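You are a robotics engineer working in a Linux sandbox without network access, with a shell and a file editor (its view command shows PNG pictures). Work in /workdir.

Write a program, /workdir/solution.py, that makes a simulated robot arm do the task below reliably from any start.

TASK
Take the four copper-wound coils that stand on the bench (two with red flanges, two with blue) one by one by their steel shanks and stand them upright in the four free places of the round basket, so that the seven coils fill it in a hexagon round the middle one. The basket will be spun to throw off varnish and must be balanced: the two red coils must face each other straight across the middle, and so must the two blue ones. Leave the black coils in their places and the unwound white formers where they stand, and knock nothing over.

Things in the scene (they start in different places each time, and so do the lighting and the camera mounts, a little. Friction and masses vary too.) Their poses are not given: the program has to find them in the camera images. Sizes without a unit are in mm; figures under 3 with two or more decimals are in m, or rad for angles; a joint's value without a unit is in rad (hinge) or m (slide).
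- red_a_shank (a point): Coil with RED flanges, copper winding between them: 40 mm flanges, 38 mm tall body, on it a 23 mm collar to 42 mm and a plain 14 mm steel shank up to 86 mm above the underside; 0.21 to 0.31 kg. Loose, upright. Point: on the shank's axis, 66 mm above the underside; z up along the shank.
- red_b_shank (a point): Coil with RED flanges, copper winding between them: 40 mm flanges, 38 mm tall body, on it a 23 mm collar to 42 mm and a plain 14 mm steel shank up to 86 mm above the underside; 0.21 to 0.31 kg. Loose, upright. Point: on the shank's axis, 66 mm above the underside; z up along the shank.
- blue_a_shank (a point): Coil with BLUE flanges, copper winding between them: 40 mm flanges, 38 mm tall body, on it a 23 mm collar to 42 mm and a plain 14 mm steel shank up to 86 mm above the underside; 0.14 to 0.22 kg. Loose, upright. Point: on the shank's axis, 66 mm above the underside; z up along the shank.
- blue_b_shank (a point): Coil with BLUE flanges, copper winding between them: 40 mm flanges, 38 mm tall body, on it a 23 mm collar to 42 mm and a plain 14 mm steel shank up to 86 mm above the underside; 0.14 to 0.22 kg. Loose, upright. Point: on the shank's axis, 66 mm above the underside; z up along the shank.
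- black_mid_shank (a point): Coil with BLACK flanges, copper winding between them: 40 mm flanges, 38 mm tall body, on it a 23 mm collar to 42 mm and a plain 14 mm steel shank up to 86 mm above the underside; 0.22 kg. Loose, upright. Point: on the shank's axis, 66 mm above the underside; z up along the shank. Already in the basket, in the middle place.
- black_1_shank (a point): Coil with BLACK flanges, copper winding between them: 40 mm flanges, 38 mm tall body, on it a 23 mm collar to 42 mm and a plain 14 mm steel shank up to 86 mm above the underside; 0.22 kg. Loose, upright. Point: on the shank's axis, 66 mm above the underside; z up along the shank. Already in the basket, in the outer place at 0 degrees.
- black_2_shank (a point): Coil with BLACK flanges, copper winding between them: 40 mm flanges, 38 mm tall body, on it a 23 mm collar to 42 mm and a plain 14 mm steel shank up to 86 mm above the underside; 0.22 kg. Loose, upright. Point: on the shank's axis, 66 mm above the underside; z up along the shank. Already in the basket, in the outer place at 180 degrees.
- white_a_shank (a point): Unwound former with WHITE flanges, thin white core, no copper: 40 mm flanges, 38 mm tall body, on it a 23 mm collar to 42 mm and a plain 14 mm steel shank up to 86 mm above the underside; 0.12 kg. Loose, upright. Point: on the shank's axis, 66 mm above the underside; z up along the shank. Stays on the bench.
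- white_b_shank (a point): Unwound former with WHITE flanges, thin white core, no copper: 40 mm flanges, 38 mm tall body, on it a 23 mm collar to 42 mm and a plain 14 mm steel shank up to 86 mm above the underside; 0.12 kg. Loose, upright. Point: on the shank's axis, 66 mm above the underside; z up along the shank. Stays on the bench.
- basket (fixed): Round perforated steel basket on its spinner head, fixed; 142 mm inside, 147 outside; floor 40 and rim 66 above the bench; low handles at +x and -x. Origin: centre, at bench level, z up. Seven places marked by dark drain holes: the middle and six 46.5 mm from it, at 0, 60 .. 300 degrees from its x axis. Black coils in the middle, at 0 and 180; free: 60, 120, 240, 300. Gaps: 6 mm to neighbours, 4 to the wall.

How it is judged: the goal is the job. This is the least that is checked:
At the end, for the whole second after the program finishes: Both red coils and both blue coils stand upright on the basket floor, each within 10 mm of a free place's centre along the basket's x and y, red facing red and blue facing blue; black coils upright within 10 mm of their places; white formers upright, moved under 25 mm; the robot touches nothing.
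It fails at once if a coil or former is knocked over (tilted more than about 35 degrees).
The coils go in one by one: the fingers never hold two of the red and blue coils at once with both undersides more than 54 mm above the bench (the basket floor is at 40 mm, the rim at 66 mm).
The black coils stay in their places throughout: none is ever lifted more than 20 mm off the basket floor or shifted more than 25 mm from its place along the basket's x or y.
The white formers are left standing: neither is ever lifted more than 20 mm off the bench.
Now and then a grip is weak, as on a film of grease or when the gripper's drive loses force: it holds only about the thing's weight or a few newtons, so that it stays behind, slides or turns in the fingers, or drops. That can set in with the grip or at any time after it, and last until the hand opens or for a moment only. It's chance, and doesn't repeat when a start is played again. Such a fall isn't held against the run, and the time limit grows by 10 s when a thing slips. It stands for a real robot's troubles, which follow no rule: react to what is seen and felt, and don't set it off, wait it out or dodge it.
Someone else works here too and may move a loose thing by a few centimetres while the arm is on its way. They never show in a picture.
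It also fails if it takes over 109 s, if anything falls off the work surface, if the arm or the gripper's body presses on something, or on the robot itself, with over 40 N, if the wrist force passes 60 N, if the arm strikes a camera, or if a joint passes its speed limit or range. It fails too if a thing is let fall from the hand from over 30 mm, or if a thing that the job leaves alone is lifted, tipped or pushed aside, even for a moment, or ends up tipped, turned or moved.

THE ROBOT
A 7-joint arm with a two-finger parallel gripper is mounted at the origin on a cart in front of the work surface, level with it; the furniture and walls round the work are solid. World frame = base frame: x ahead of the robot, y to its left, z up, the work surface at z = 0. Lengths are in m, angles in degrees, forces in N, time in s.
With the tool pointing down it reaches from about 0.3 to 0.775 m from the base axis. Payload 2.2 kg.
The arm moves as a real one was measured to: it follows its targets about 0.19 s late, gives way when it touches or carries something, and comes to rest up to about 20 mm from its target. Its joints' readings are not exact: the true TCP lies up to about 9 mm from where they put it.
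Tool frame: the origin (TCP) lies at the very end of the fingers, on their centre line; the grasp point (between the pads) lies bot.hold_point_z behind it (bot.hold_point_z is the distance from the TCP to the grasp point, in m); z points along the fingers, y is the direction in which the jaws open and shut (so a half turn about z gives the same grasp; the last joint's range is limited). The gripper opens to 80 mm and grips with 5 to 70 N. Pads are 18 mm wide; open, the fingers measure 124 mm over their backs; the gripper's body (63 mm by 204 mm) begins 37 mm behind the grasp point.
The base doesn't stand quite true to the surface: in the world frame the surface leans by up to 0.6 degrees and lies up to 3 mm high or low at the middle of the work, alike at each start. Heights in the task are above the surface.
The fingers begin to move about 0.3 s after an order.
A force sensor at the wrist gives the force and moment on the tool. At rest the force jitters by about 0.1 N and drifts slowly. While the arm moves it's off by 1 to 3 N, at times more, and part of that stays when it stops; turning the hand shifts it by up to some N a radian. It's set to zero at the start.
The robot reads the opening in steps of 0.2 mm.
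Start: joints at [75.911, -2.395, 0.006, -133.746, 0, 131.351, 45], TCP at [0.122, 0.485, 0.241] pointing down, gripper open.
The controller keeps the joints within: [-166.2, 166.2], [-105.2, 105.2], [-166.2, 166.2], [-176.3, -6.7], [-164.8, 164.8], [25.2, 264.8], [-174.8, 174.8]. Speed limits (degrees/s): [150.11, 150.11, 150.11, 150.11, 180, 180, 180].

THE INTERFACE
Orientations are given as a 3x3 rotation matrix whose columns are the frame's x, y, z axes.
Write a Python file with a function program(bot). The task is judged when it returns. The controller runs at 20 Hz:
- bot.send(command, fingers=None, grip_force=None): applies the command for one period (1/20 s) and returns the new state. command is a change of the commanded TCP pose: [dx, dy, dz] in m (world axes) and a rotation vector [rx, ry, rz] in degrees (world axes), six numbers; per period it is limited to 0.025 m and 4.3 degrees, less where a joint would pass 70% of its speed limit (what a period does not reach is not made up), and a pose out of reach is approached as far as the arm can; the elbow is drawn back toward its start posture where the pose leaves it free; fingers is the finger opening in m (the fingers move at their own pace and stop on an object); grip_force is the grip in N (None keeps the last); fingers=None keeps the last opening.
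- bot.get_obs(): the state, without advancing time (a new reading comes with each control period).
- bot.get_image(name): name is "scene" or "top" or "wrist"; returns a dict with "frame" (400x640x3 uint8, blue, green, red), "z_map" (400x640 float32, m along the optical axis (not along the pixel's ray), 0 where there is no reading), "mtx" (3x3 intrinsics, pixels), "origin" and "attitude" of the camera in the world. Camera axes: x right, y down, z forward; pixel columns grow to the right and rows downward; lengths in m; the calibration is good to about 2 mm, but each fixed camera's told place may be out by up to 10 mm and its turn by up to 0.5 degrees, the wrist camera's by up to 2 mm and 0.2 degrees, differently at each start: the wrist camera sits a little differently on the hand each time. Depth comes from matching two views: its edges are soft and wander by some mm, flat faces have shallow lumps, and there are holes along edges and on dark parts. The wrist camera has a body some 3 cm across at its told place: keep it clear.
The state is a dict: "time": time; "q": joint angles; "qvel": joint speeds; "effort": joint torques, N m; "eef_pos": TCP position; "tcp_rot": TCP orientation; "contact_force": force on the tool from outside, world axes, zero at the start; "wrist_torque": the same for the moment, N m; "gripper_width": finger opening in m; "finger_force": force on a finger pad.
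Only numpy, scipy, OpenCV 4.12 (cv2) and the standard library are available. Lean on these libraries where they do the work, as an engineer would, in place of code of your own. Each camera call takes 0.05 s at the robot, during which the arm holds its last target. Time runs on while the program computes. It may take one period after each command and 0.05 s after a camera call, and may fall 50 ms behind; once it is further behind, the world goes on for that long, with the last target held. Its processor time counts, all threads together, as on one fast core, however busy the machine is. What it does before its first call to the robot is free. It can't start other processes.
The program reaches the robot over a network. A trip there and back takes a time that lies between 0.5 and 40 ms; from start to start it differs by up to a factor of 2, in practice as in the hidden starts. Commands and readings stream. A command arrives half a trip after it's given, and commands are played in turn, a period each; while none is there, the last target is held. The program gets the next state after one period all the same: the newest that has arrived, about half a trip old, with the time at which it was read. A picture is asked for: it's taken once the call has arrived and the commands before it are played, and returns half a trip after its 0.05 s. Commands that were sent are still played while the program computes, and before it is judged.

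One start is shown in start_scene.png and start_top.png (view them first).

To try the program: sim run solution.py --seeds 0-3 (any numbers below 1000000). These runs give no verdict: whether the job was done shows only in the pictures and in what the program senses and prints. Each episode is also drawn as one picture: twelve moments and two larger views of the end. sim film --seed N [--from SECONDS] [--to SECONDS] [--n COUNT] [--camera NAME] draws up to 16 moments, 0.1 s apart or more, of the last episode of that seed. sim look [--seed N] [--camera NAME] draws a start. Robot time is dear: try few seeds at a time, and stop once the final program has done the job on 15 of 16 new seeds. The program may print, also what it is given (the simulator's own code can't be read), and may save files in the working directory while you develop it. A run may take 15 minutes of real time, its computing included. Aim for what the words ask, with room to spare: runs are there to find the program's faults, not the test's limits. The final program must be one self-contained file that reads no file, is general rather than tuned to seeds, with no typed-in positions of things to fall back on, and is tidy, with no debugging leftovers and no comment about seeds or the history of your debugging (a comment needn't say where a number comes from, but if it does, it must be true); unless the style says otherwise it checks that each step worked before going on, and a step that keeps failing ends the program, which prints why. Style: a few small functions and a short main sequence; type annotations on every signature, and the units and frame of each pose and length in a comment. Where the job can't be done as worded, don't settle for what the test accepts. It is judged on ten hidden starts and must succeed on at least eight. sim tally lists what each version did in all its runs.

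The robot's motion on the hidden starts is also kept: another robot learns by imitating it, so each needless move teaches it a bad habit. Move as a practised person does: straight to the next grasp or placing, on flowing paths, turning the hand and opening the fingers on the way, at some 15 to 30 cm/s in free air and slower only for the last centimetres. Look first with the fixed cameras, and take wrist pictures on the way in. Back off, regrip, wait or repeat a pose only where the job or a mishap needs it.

View /workdir/start_scene.png

View /workdir/start_top.png

```bash
cd /workdir; ls -la; sim --help; sim run --help; nproc; python3 -c "import cv2,scipy,numpy;print(cv2.__version__,scipy.__version__,numpy.__version__)"; python3 -c "import matplotlib"
```

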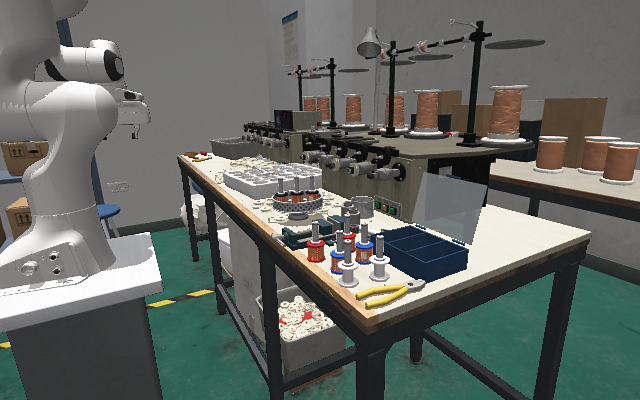

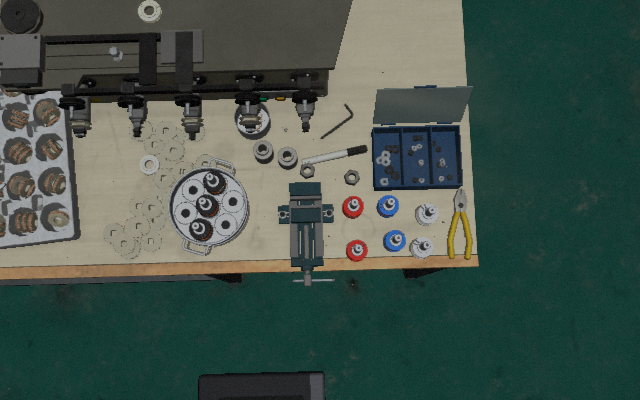

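```text
total 796
drwxr-xr-x  3 agent agent   4096 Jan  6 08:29 .
drwxr-xr-x 23 root  root    4096 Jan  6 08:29 ..
drwxr-xr-x  2 agent agent   4096 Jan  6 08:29 pics
-rw-r--r--  1 agent agent 376869 Jan  1  1970 start_scene.png
-rw-r--r--  1 agent agent 421299 Jan  1  1970 start_top.png
usage: sim [-h] {run,look,film,tally} ...

positional arguments:
  {run,look,film,tally}

options:
  -h, --help            show this help message and exit
usage: sim run [-h] [--seeds SEEDS] [--film] program

positional arguments:
  program

options:
  -h, --help     show this help message and exit
  --seeds SEEDS
  --film
4
4.12.0 1.16.1 2.3.5
Traceback (most recent call last):
  File "<string>", line 1, in <module>
    import matplotlib
ModuleNotFoundError: No module named 'matplotlib'
```

```bash
cd /workdir; sim look --help; sim film --help; for s in 1 2 3; do sim look --seed $s --camera top; done; sim look --seed 1 --camera wrist; ls pics
cat > cap.py <<'E'
import numpy as np, pickle, time
def program(bot):
    d={n:bot.get_image(n) for n in ("top","scene","wrist")}
    d['top2']=bot.get_image('top')
    d['obs']=bot.get_obs(); print(d['obs'], bot.hold_point_z, [a for a in dir(bot) if a[0]!='_'])
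    for n in ("top","scene","wrist"): print(n,d[n]['mtx'],d[n]['origin'],d[n]['attitude'])
    pickle.dump(d,open(f'cap_{time.time():.2f}.pkl','wb'))
E
sim run cap.py --seeds 0-5; ls
```

```text
usage: sim look [-h] [--seed SEED] [--camera CAMERA]

options:
  -h, --help       show this help message and exit
  --seed SEED
  --camera CAMERA
usage: sim film [-h] [--seed SEED] [--from START] [--to STOP] [--n N]
                [--camera CAMERA]

options:
  -h, --help       show this help message and exit
  --seed SEED
  --from START
  --to STOP
  --n N
  --camera CAMERA
picture: /workdir/pics/look_1.png
picture: /workdir/pics/look_2.png
picture: /workdir/pics/look_3.png
picture: /workdir/pics/look_4.png
look_1.png
look_2.png
look_3.png
look_4.png
seed 0: ran (1.53 s)
  peaks (forces smoothed over 0.04 s; joint_speed as a share of its limit): {'wrist_N': 0.05, 'joint_speed': 0.0}
  printed:
    {'time': 0.2333, 'q': array([ 7.59113143e+01, -1.89126116e+00,  6.43552920e-03, -1.33703021e+02,
           -1.10442247e-03,  1.31344430e+02,  4.50023718e+01]), 'qvel': array([ 0.02387906,  0.02639253,  0.05142649,  0.02872765,  0.02533542,
           -0.0201592 , -0.03771242]), 'effort': array([ 1.91512074e-01, -2.80234468e+01,  1.70416443e-01,  2.14185327e+01,
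            4.62847344e-01,  2.50904950e+00,  7.54147011e-03]), 'eef_pos': array([0.12152513, 0.48443693, 0.23712339]), 'tcp_rot': array([[ 2.43335459e-01,  9.69940197e-01, -1.96692827e-03],
           [ 9.69907897e-01, -2.43343408e-01, -7.91565793e-03],
           [-8.15635384e-03,  1.84210000e-05, -9.99966736e-01]]), 'contact_force': array([-0.05655686, -0.03075775, -0.04357546]), 'wrist_torque': array([-0.0010964 , -0.00343017,  0.00093317]), 'finger_force': 0.0, 'gripper_width': 0.080481} 0.0088 ['IKError', 'get_image', 'get_obs', 'hold_point_z', 'send']
    top [[724.12423061   0.         310.36336063]
     [  0.         724.12423061 201.57785551]
     [  0.           0.           1.        ]] [ 0.33766562 -0.13842544  1.38975058] [[-2.42538801e-04 -9.88472520e-01  1.51400194e-01]
     [-9.99978242e-01 -7.58310942e-04 -6.55285193e-03]
     [ 6.59212248e-03 -1.51398489e-01 -9.88450829e-01]]
    scene [[350.12014137   0.         327.43883307]
     [  0.         350.12014137 199.57368664]
     [  0.           0.           1.        ]] [ 0.10573648 -0.87133352  0.33815452] [[ 0.85901702 -0.17034224  0.48277663]
     [-0.51132753 -0.2391005   0.82545448]
     [-0.02517763 -0.95593644 -0.29249208]]
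    wrist [[278.21929249   0.         316.62572175]
     [  0.         278.21929249 198.39072944]
     [  0.           0.           1.        ]] [0.14475018 0.56427927 0.32866191] [[ 9.69699414e-01 -2.25517985e-01 -9.39397983e-02]
     [-2.44301049e-01 -8.95476833e-01 -3.72072896e-01]
     [-2.11783422e-04  3.83748460e-01 -9.23437640e-01]]
seed 1: ran (1.54 s)
  peaks (forces smoothed over 0.04 s; joint_speed as a share of its limit): {'wrist_N': 0.05, 'joint_speed': 0.0}
  printed:
    {'time': 0.2417, 'q': array([ 7.59109750e+01, -1.89175208e+00,  5.70631702e-03, -1.33704699e+02,
           -2.75003205e-03,  1.31344528e+02,  4.50039675e+01]), 'qvel': array([ 0.0193277 , -0.10003017, -0.02130639, -0.02408697,  0.02836596,
           -0.05547381,  0.01772727]), 'effort': array([ 2.01146225e-01, -2.80045628e+01,  1.81989131e-01,  2.14365154e+01,
            4.68782696e-01,  2.53092408e+00, -1.16815731e-02]), 'eef_pos': array([0.12153442, 0.48442332, 0.23711529]), 'tcp_rot': array([[ 2.43362109e-01,  9.69933542e-01, -1.95119334e-03],
           [ 9.69901050e-01, -2.43369928e-01, -7.93920322e-03],
           [-8.17536128e-03,  3.96367648e-05, -9.99966580e-01]]), 'contact_force': array([0.01528439, 0.10889039, 0.07884261]), 'wrist_torque': array([ 0.00241097,  0.00494165, -0.00293395]), 'finger_force': 0.0, 'gripper_width': 0.080481} 0.0088 ['IKError', 'get_image', 'get_obs', 'hold_point_z', 'send']
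    top [[724.12423061   0.         310.36336063]
     [  0.         724.12423061 201.57785551]
     [  0.           0.           1.        ]] [ 0.33254643 -0.14764313  1.38210061] [[-0.01906334 -0.991668    0.1274016 ]
     [-0.99979785  0.01809296 -0.00876979]
     [ 0.00639165 -0.12754303 -0.99181244]]
    scene [[350.12014137   0.         327.43883307]
     [  0.         350.12014137 199.57368664]
     [  0.           0.           1.        ]] [ 0.12364579 -0.85178585  0.33701914] [[ 0.85633045 -0.14945724  0.49432852]
     [-0.51640095 -0.25765917  0.81666506]
     [ 0.00531177 -0.95460687 -0.29782125]]
    wrist [[278.21929249   0.         316.62572175]
     [  0.         278.21929249 198.39072944]
     [  0.           0.           1.        ]] [0.14474994 0.5642791  0.32866027] [[ 9.69699404e-01 -2.25518057e-01 -9.39397238e-02]
     [-2.44301086e-01 -8.95476752e-01 -3.72073066e-01]
     [-2.11644083e-04  3.83748607e-01 -9.23437579e-01]]
seed 2: ran (1.53 s)
  peaks (forces smoothed over 0.04 s; joint_speed as a share of its limit): {'wrist_N': 0.05, 'joint_speed': 0.0}
  printed:
    {'time': 0.2333, 'q': array([ 7.59098529e+01, -1.89455286e+00,  6.40989565e-03, -1.33699410e+02,
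           -3.96297518e-04,  1.31345826e+02,  4.49974954e+01]), 'qvel': array([ 0.00951359,  0.01219055, -0.00802067,  0.04077008,  0.05052888,
           -0.04488879, -0.00994858]), 'effort': array([ 2.05139205e-01, -2.80070040e+01,  1.72968315e-01,  2.14268908e+01,
            4.56497782e-01,  2.50553878e+00, -7.52371631e-03]), 'eef_pos': array([0.12154542, 0.48446996, 0.23718112]), 'tcp_rot': array([[ 2.43286283e-01,  9.69952585e-01, -1.94089805e-03],
           [ 9.69921440e-01, -2.43294025e-01, -7.77286771e-03],
           [-8.01152202e-03,  8.51346142e-06, -9.99967907e-01]]), 'contact_force': array([-0.11141338, -0.00234373, -0.11273927]), 'wrist_torque': array([-0.00271573, -0.00287966,  0.00373423]), 'finger_force': 0.0, 'gripper_width': 0.080481} 0.0088 ['IKError', 'get_image', 'get_obs', 'hold_point_z', 'send']
    top [[724.12423061   0.         310.36336063]
     [  0.         724.12423061 201.57785551]
     [  0.           0.           1.        ]] [ 0.3220999  -0.15691939  1.41541407] [[-0.0297685  -0.988323    0.1494372 ]
     [-0.99955093  0.02994679 -0.00105752]
     [-0.00342999 -0.14940157 -0.98877065]]
    scene [[350.12014137   0.         327.43883307]
     [  0.         350.12014137 199.57368664]
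     [  0.           0.           1.        ]] [ 0.09975868 -0.86838832  0.34272636] [[ 0.85977303 -0.1464758   0.48921894]
     [-0.51054733 -0.26807654  0.81699228]
     [ 0.01147852 -0.95219736 -0.30526781]]
    wrist [[278.21929249   0.         316.62572175]
     [  0.         278.21929249 198.39072944]
     [  0.           0.           1.        ]] [0.14475135 0.56428033 0.3286588 ] [[ 9.69699404e-01 -2.25518057e-01 -9.39397238e-02]
     [-2.44301086e-01 -8.95476752e-01 -3.72073066e-01]
     [-2.11644083e-04  3.83748607e-01 -9.23437579e-01]]
seed 3: ran (1.53 s)
  peaks (forces smoothed over 0.04 s; joint_speed as a share of its limit): {'wrist_N': 0.05, 'joint_speed': 0.0}
  printed:
    {'time': 0.2333, 'q': array([ 7.59093524e+01, -1.89647687e+00,  5.35296349e-03, -1.33703172e+02,
           -1.74115765e-03,  1.31346693e+02,  4.50003411e+01]), 'qvel': array([ 0.03757695, -0.01812168,  0.01296786, -0.06094928,  0.00818307,
            0.04823966,  0.00702306]), 'effort': array([ 2.07353519e-01, -2.80119266e+01,  1.68314281e-01,  2.14300598e+01,
            4.54327758e-01,  2.51305640e+00, -4.59223621e-03]), 'eef_pos': array([0.12155592, 0.48444603, 0.23717113]), 'tcp_rot': array([[ 2.43345734e-01,  9.69937696e-01, -1.92873023e-03],
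           [ 9.69906386e-01, -2.43353376e-01, -7.79339139e-03],
           [-8.02846710e-03,  2.58007844e-05, -9.99967771e-01]]), 'contact_force': array([ 0.0373491, -0.0992634, -0.0527742]), 'wrist_torque': array([ 0.00553868, -0.00547494,  0.00501433]), 'finger_force': 0.0, 'gripper_width': 0.080481} 0.0088 ['IKError', 'get_image', 'get_obs', 'hold_point_z', 'send']
    top [[724.12423061   0.         310.36336063]
     [  0.         724.12423061 201.57785551]
     [  0.           0.           1.        ]] [ 0.33692445 -0.15712493  1.40958803] [[-0.0122643  -0.99082375  0.13460266]
     [-0.99992112  0.01178775 -0.00433681]
     [ 0.00271035 -0.13464523 -0.99089016]]
    scene [[350.12014137   0.         327.43883307]
     [  0.         350.12014137 199.57368664]
     [  0.           0.           1.        ]] [ 0.11058241 -0.85578676  0.34729221] [[ 0.87306918 -0.11590368  0.47362068]
     [-0.48634125 -0.27664731  0.8288175 ]
     [ 0.03496289 -0.95395629 -0.29790098]]
    wrist [[278.21929249   0.         316.62572175]
     [  0.         278.21929249 198.39072944]
     [  0.           0.           1.        ]] [0.14475068 0.56427967 0.32866071] [[ 9.69699404e-01 -2.25518057e-01 -9.39397238e-02]
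     [-2.44301086e-01 -8.95476752e-01 -3.72073066e-01]
     [-2.11644083e-04  3.83748607e-01 -9.23437579e-01]]
seed 4: ran (1.54 s)
  peaks (forces smoothed over 0.04 s; joint_speed as a share of its limit): {'wrist_N': 0.05, 'joint_speed': 0.0}
  printed:
    {'time': 0.2417, 'q': array([ 7.59112917e+01, -1.89731740e+00,  6.38613407e-03, -1.33700618e+02,
            1.54104865e-03,  1.31346093e+02,  4.49992914e+01]), 'qvel': array([ 0.04220641,  0.01904649,  0.03690468, -0.03094218, -0.02453843,
           -0.04117816, -0.00830722]), 'effort': array([ 2.10791819e-01, -2.80097038e+01,  1.76699562e-01,  2.14222871e+01,
            4.62748577e-01,  2.52434516e+00, -1.30905275e-03]), 'eef_pos': array([0.12152922, 0.48447085, 0.23719661]), 'tcp_rot': array([[ 2.43314461e-01,  9.69945483e-01, -1.95758904e-03],
           [ 9.69914634e-01, -2.43322335e-01, -7.73585531e-03],
           [-7.97968306e-03, -1.64487943e-05, -9.99968162e-01]]), 'contact_force': array([-0.09600098,  0.10397267, -0.0083641 ]), 'wrist_torque': array([-3.30544610e-03,  2.02202713e-03, -3.36659263e-05]), 'finger_force': 0.0, 'gripper_width': 0.080481} 0.0088 ['IKError', 'get_image', 'get_obs', 'hold_point_z', 'send']
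    top [[724.12423061   0.         310.36336063]
     [  0.         724.12423061 201.57785551]
     [  0.           0.           1.        ]] [ 0.33559145 -0.15004199  1.37698208] [[-0.03534299 -0.98754708  0.15330242]
     [-0.99934176  0.03366787 -0.01351001]
     [ 0.00818041 -0.153679   -0.98808696]]
    scene [[350.12014137   0.         327.43883307]
     [  0.         350.12014137 199.57368664]
     [  0.           0.           1.        ]] [ 0.11654261 -0.84611749  0.36217851] [[ 0.85727719 -0.16383871  0.48809087]
     [-0.51474474 -0.29237781  0.80594855]
     [ 0.01066137 -0.94216352 -0.33498394]]
    wrist [[278.21929249   0.         316.62572175]
     [  0.         278.21929249 198.39072944]
     [  0.           0.           1.        ]] [0.14474929 0.56427858 0.32866021] [[ 9.69699404e-01 -2.25518057e-01 -9.39397238e-02]
     [-2.44301086e-01 -8.95476752e-01 -3.72073066e-01]
     [-2.11644083e-04  3.83748607e-01 -9.23437579e-01]]
seed 5: ran (1.52 s)
  peaks (forces smoothed over 0.04 s; joint_speed as a share of its limit): {'wrist_N': 0.05, 'joint_speed': 0.0}
  printed:
    {'time': 0.225, 'q': array([ 7.59099756e+01, -1.89560407e+00,  4.78124106e-03, -1.33704500e+02,
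            3.58974280e-04,  1.31347663e+02,  4.50016689e+01]), 'qvel': array([ 0.00769283,  0.03649188,  0.00813479, -0.02164915,  0.02963105,
            0.01090744,  0.0127325 ]), 'effort': array([ 2.00748985e-01, -2.80179887e+01,  1.69617619e-01,  2.14211949e+01,
            4.54688635e-01,  2.50864252e+00,  6.43107265e-03]), 'eef_pos': array([0.12154989, 0.48443997, 0.23715507]), 'tcp_rot': array([[ 2.43390777e-01,  9.69926329e-01, -1.96096330e-03],
           [ 9.69894906e-01, -2.43398677e-01, -7.80745476e-03],
           [-8.04995181e-03, -1.66582867e-06, -9.99967599e-01]]), 'contact_force': array([-0.0268461 ,  0.00395602,  0.09079238]), 'wrist_torque': array([0.00121464, 0.00309646, 0.00071229]), 'finger_force': 0.0, 'gripper_width': 0.080481} 0.0088 ['IKError', 'get_image', 'get_obs', 'hold_point_z', 'send']
    top [[724.12423061   0.         310.36336063]
     [  0.         724.12423061 201.57785551]
     [  0.           0.           1.        ]] [ 0.31105723 -0.15043174  1.40800284] [[-0.02243446 -0.98689912  0.15977114]
     [-0.99973134  0.02121448 -0.00933764]
     [ 0.00582585 -0.15993771 -0.98710992]]
    scene [[350.12014137   0.         327.43883307]
     [  0.         350.12014137 199.57368664]
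     [  0.           0.           1.        ]] [ 0.11455099 -0.84114735  0.33767081] [[ 0.84854857 -0.15008936  0.50738398]
     [-0.52908737 -0.23045389  0.8166747 ]
     [-0.00564557 -0.96143861 -0.2749617 ]]
    wrist [[278.21929249   0.         316.62572175]
     [  0.         278.21929249 198.39072944]
     [  0.           0.           1.        ]] [0.14475156 0.56428051 0.32865981] [[ 9.69699414e-01 -2.25517985e-01 -9.39397983e-02]
     [-2.44301049e-01 -8.95476833e-01 -3.72072896e-01]
     [-2.11783422e-04  3.83748460e-01 -9.23437640e-01]]
6 run
cap.py
cap_1799224263.17.pkl
cap_1799224263.26.pkl
cap_1799224264.34.pkl
cap_1799224264.56.pkl
cap_1799224272.92.pkl
cap_1799224273.09.pkl
pics
start_scene.png
start_top.png
```

```bash
cd /workdir; mkdir -p dev; mv cap_*.pkl dev/; cat > dev/v.py <<'E'
import pickle,glob,numpy as np,cv2
def cloud(im):
    z=im['z_map'];K=im['mtx'];v,u=np.indices(z.shape)
    p=np.stack([(u-K[0,2])/K[0,0]*z,(v-K[1,2])/K[1,1]*z,z],-1)
    return p@np.array(im['attitude']).T+im['origin']
if __name__=='__main__':
  rows=[]
  for f in sorted(glob.glob('dev/cap_*.pkl')):
    d=pickle.load(open(f,'rb'));im=d['top'];P=cloud(im)
    h=cv2.applyColorMap(np.clip((P[...,2]+.01)/.12*255,0,255).astype('u1'),cv2.COLORMAP_JET);h[im['z_map']==0]=0
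    rows.append(np.hstack([cv2.resize(a[110:300,120:500],None,fx=2.5,fy=2.5,interpolation=cv2.INTER_NEAREST) for a in(im['frame'],h)]))
  cv2.imwrite('dev/a.png',np.vstack(rows[:3]));cv2.imwrite('dev/b.png',np.vstack(rows[3:]))
E
python3 dev/v.py
```

View /workdir/dev/a.png

View /workdir/dev/b.png

View /workdir/pics/look_4.png

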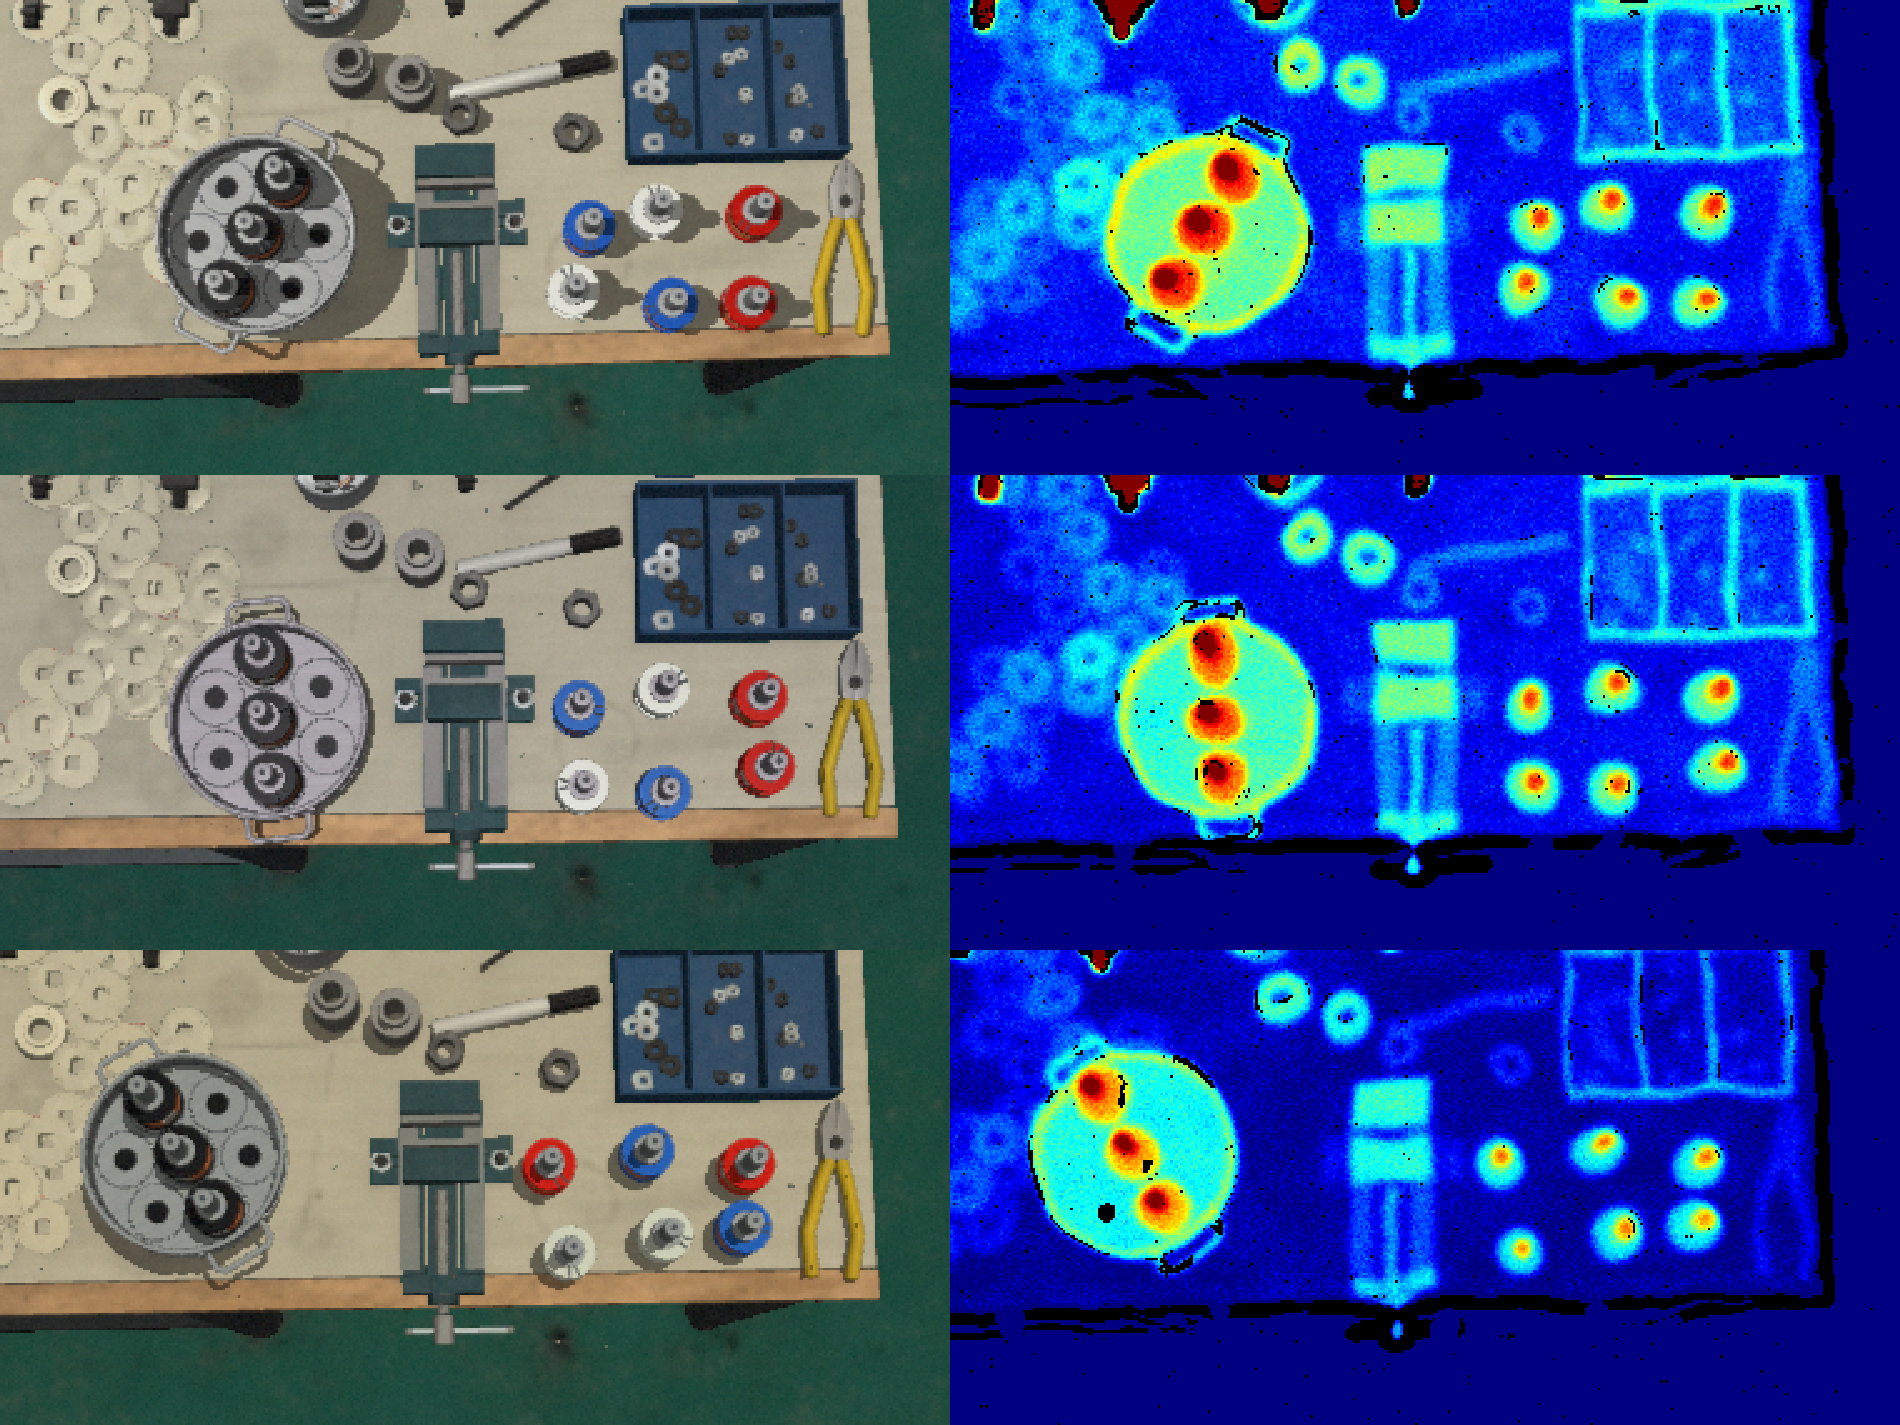

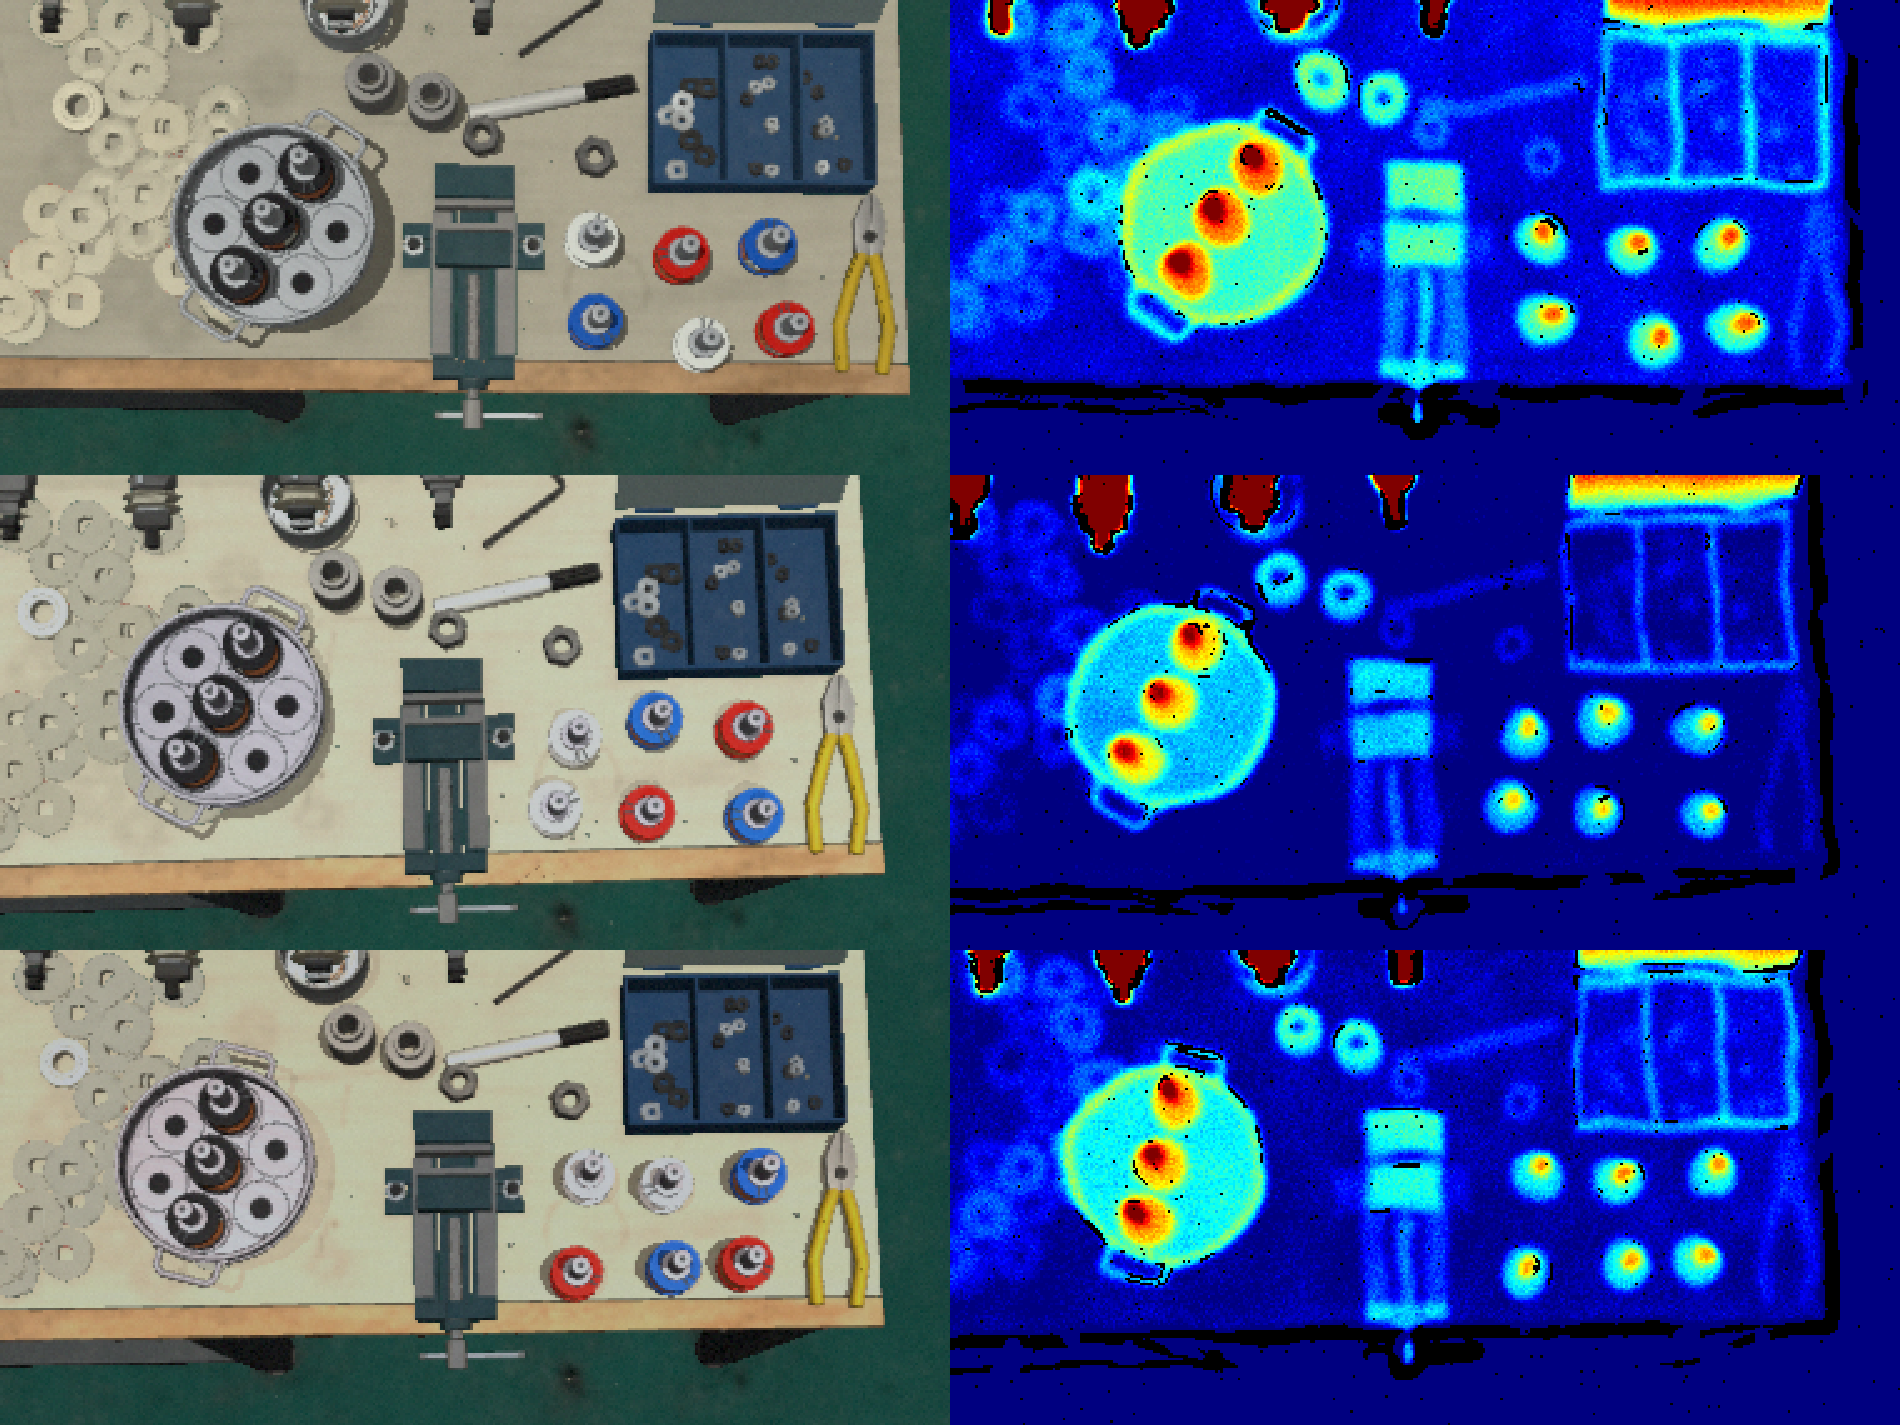

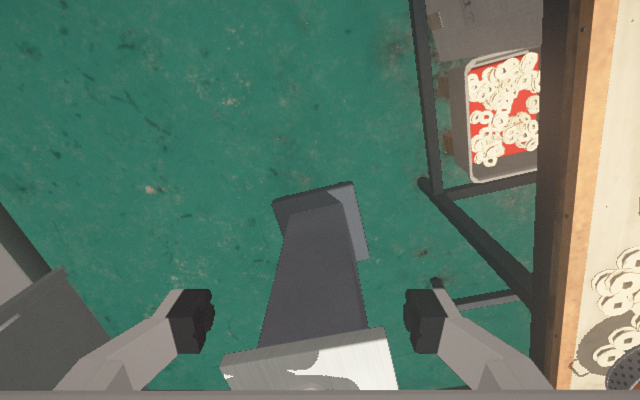

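```bash
cd /workdir; cat > dev/h.py <<'E'
import sys;sys.path.insert(0,'dev')
from v import *
np.set_printoptions(linewidth=250,precision=4,suppress=True)
d=pickle.load(open(sorted(glob.glob('dev/cap_*.pkl'))[3],'rb'))
P=np.vstack([cloud(d[n])[d[n]['z_map']>0] for n in('top','scene')])
ys=np.arange(.5,-.52,-.03)
print('     ',' '.join('%4d'%round(y*1000) for y in ys))
for x in np.arange(.82,.3,-.02):
    r=[]
    for y in ys:
        m=(abs(P[:,0]-x)<.01)&(abs(P[:,1]-y)<.015)&(P[:,2]>-.05)
        r.append('%4d'%(P[m,2].max()*1000) if m.any() else '   .')
    print('%5d'%round(x*1000),' '.join(r))
o=d['obs'];w=d['wrist'];R=o['tcp_rot']
print(R.T@(w['origin']-o['eef_pos']),R.T@w['attitude'])
for f in sorted(glob.glob('dev/cap_*.pkl')):
    d=pickle.load(open(f,'rb'));w=d['wrist'];o=d['obs'];R=o['tcp_rot']
    g=w['frame'].max(2)[280:360]<55
    print([ (np.nonzero(g[:,a:b])[1].mean()+a,np.nonzero(g[:,a:b])[0].mean()+280) for a,b in((160,220),(400,450))])
E
python3 dev/h.py
```

```text
       500  470  440  410  380  350  320  290  260  230  200  170  140  110   80   50   20  -10  -40  -70 -100 -130 -160 -190 -220 -250 -280 -310 -340 -370 -400 -430 -460 -490
  820   88   65  225   66  228  234  231  229  220  221  235  220  225  227  225  226  222  204  215  206  207  208  209  208  207  159  163   11    8   11   11   13   10    5
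  800   97  196   98  229  234  235  234  230  218  218  225  239  224  225  226  226  223  216  205  208  218  208  208  209  206  161  163   17   28   24   89   24   17    5
  780   63   62   77  129  231  230  234  231  208  208  210  225  225  227  227  228  224  217  207  205  220  207  207  208  206   18  165   50   48  165  165   29   29    5
  760   63   64  109  207  228  230  230  228  224  202  222  223  225  226  223  227  219  221  223  205  202  224  206  207  204  164  172  171  177  172  169  170    7    6
  740   61   59   63  121  121  224  226  226  224  220  219  223  225  225  221  226  218  220  224  223  219  225  226  220   11  103  174  175  178  179  172  174  173    6
  720   64   63   63   62   63   63  205  213  220  220  217  222  223  217  221  221  215  217  223  221  217  220  226  220   17   10  172  175  175  175  173  174  173    7
  700   64   66   65   65   63   62  135  162  214  214  154  207  212  156  169  213  166  158  216  217    7  203  218  196   21   10   98  107  110  105  106  110  108    7
  680   65   65   64   62   63   60   62  141  166  164  152  157  157   92  161  169  164    9  169  170   39  154  157   14   18   16   48   44   50   46   50   46   49    6
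  660   63   62   64   63   64   65   62   57    5    5   33   18  155   92   14  159   11   10   53   62   56   48  153   18   21   37   47   44   49   40   48   43   48    5
  640   62   67   64   65   66   71   63   57   26    5    6   19   17   29  110  111   56   59   56   62   57   56   33   20   26    7   47   38   48   41   47   15   48    5
  620   68   67   67   65   68   65   62   58   61   40    8   18   16   30   62   58   86   72   58   39   47   51   32   39   34   19   46   32   48   40   47   42   47    5
  600   70   70   70   65   64   63   65   63   72   41   11    6   17   32   67   73  124  127   99   47   45   47   50   43   23   29   52   51   48   42   47   42   46    5
  580   62   60   60   61   64   66   67   66    6    9   14   54   28   65   63   74   80  130  129   73   48   55   56   49   57   25   49   56   52   48   48   48   47    3
  560   63   64   64   62   62   64   66   65    5    6   74   87   60   39   74   77  123  122   85   73   44   52   55   68   77   43   64   61   66   69   26   19   18    5
  540   62   62   62   60   59   59   61   62   14   19   25   29  103   25   74   80  126  127   67   71   26   50   56   47   87   89   84   86   77   91   49   18   19    5
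  520   61   63   52   61   62   62   58   62   10   18   24   30   16   25   59  113  124   86   70   70   39   53   57   53   50   82   56   90   67   91   48   18   18    5
  500   65   68   67   64   64   65   63   61   17   24   26   31   33   54   59  126  130   68   71   72   18   34   57   53   63   58   59   55   77   78   20   18   18    4
  480   65   67   67   65   62   31    8   12   19   27   27   19   41   55   58   70   83   73   72   22   24   36   37   37   88   94   81   82   74   90   75   17   18    4
  460    7    8    9    8    7    5    6    7    8   20   26   14    7    6    8   58   72   71   16   18   23   35   41   27   53   90   71   92   91   91   92   18   17    5
  440    8    9    9    9   10    7    5    7    7    8    7    8    7    7    8    8    8    8   10   19   41   46   46   44    8   10   33   51   88   42   43   16   19    6
  420    6    7    7    9    7    7    3    1    5    6    8    6    7    6    6    7    7    7    7   23   29   45   45   40    7    8    7    8    9    6    6    7    7    7
  400    .    .    .    .    .    .    .    .    .    .    .    .    .    .    .    .    .    .    .    .   29   38   42   32    .    .    .    .    .    .    .    .    .    .
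  380    .    .    .    .    .    .    .    .    .    .    .    .    .    .    .    .    .    .    .    .    .    .    .    .    .    .    .    .    .    .    .    .    .    .
  360    .    .    .    .    .    .    .    .    .    .    .    .    .    .    .    .    .    .    .    .    .    .    .    .    .    .    .    .    .    .    .    .    .    .
  340    .    .    .    .    .    .    .    .    .    .    .    .    .    .    .    .    .    .    .    .    .    .    .    .    .    .    .    .    .    .    .    .    .    .
  320    .    .    .    .    .    .    .    .    .    .    .    .    .    .    .    .    .    .    .    .    .    .    .    .    .    .    .    .    .    .    .    .    .    .
[ 0.0823  0.0031 -0.0922] [[-0.001  -0.9265 -0.3762]
 [ 1.     -0.0008 -0.0006]
 [ 0.0002 -0.3762  0.9265]]
[(np.float64(204.23340471092078), np.float64(323.1070663811563)), (np.float64(421.2953488372093), np.float64(320.0674418604651))]
[(np.float64(194.20495495495496), np.float64(318.4063063063063)), (np.float64(428.13391624482284), np.float64(317.30372756557756))]
[(np.float64(194.87345879299156), np.float64(312.6132381570409)), (np.float64(416.6577896138482), np.float64(312.4860186418109))]
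[(np.float64(197.47458563535912), np.float64(319.48729281767953)), (np.float64(427.8885762521103), np.float64(317.9673607203151))]
[(np.float64(198.43514150943395), np.float64(309.3490566037736)), (np.float64(423.22781271837874), np.float64(305.74772886093643))]
[(np.float64(196.7617956939991), np.float64(312.1809436555199)), (np.float64(427.25152797367184), np.float64(312.20921485660557))]
```

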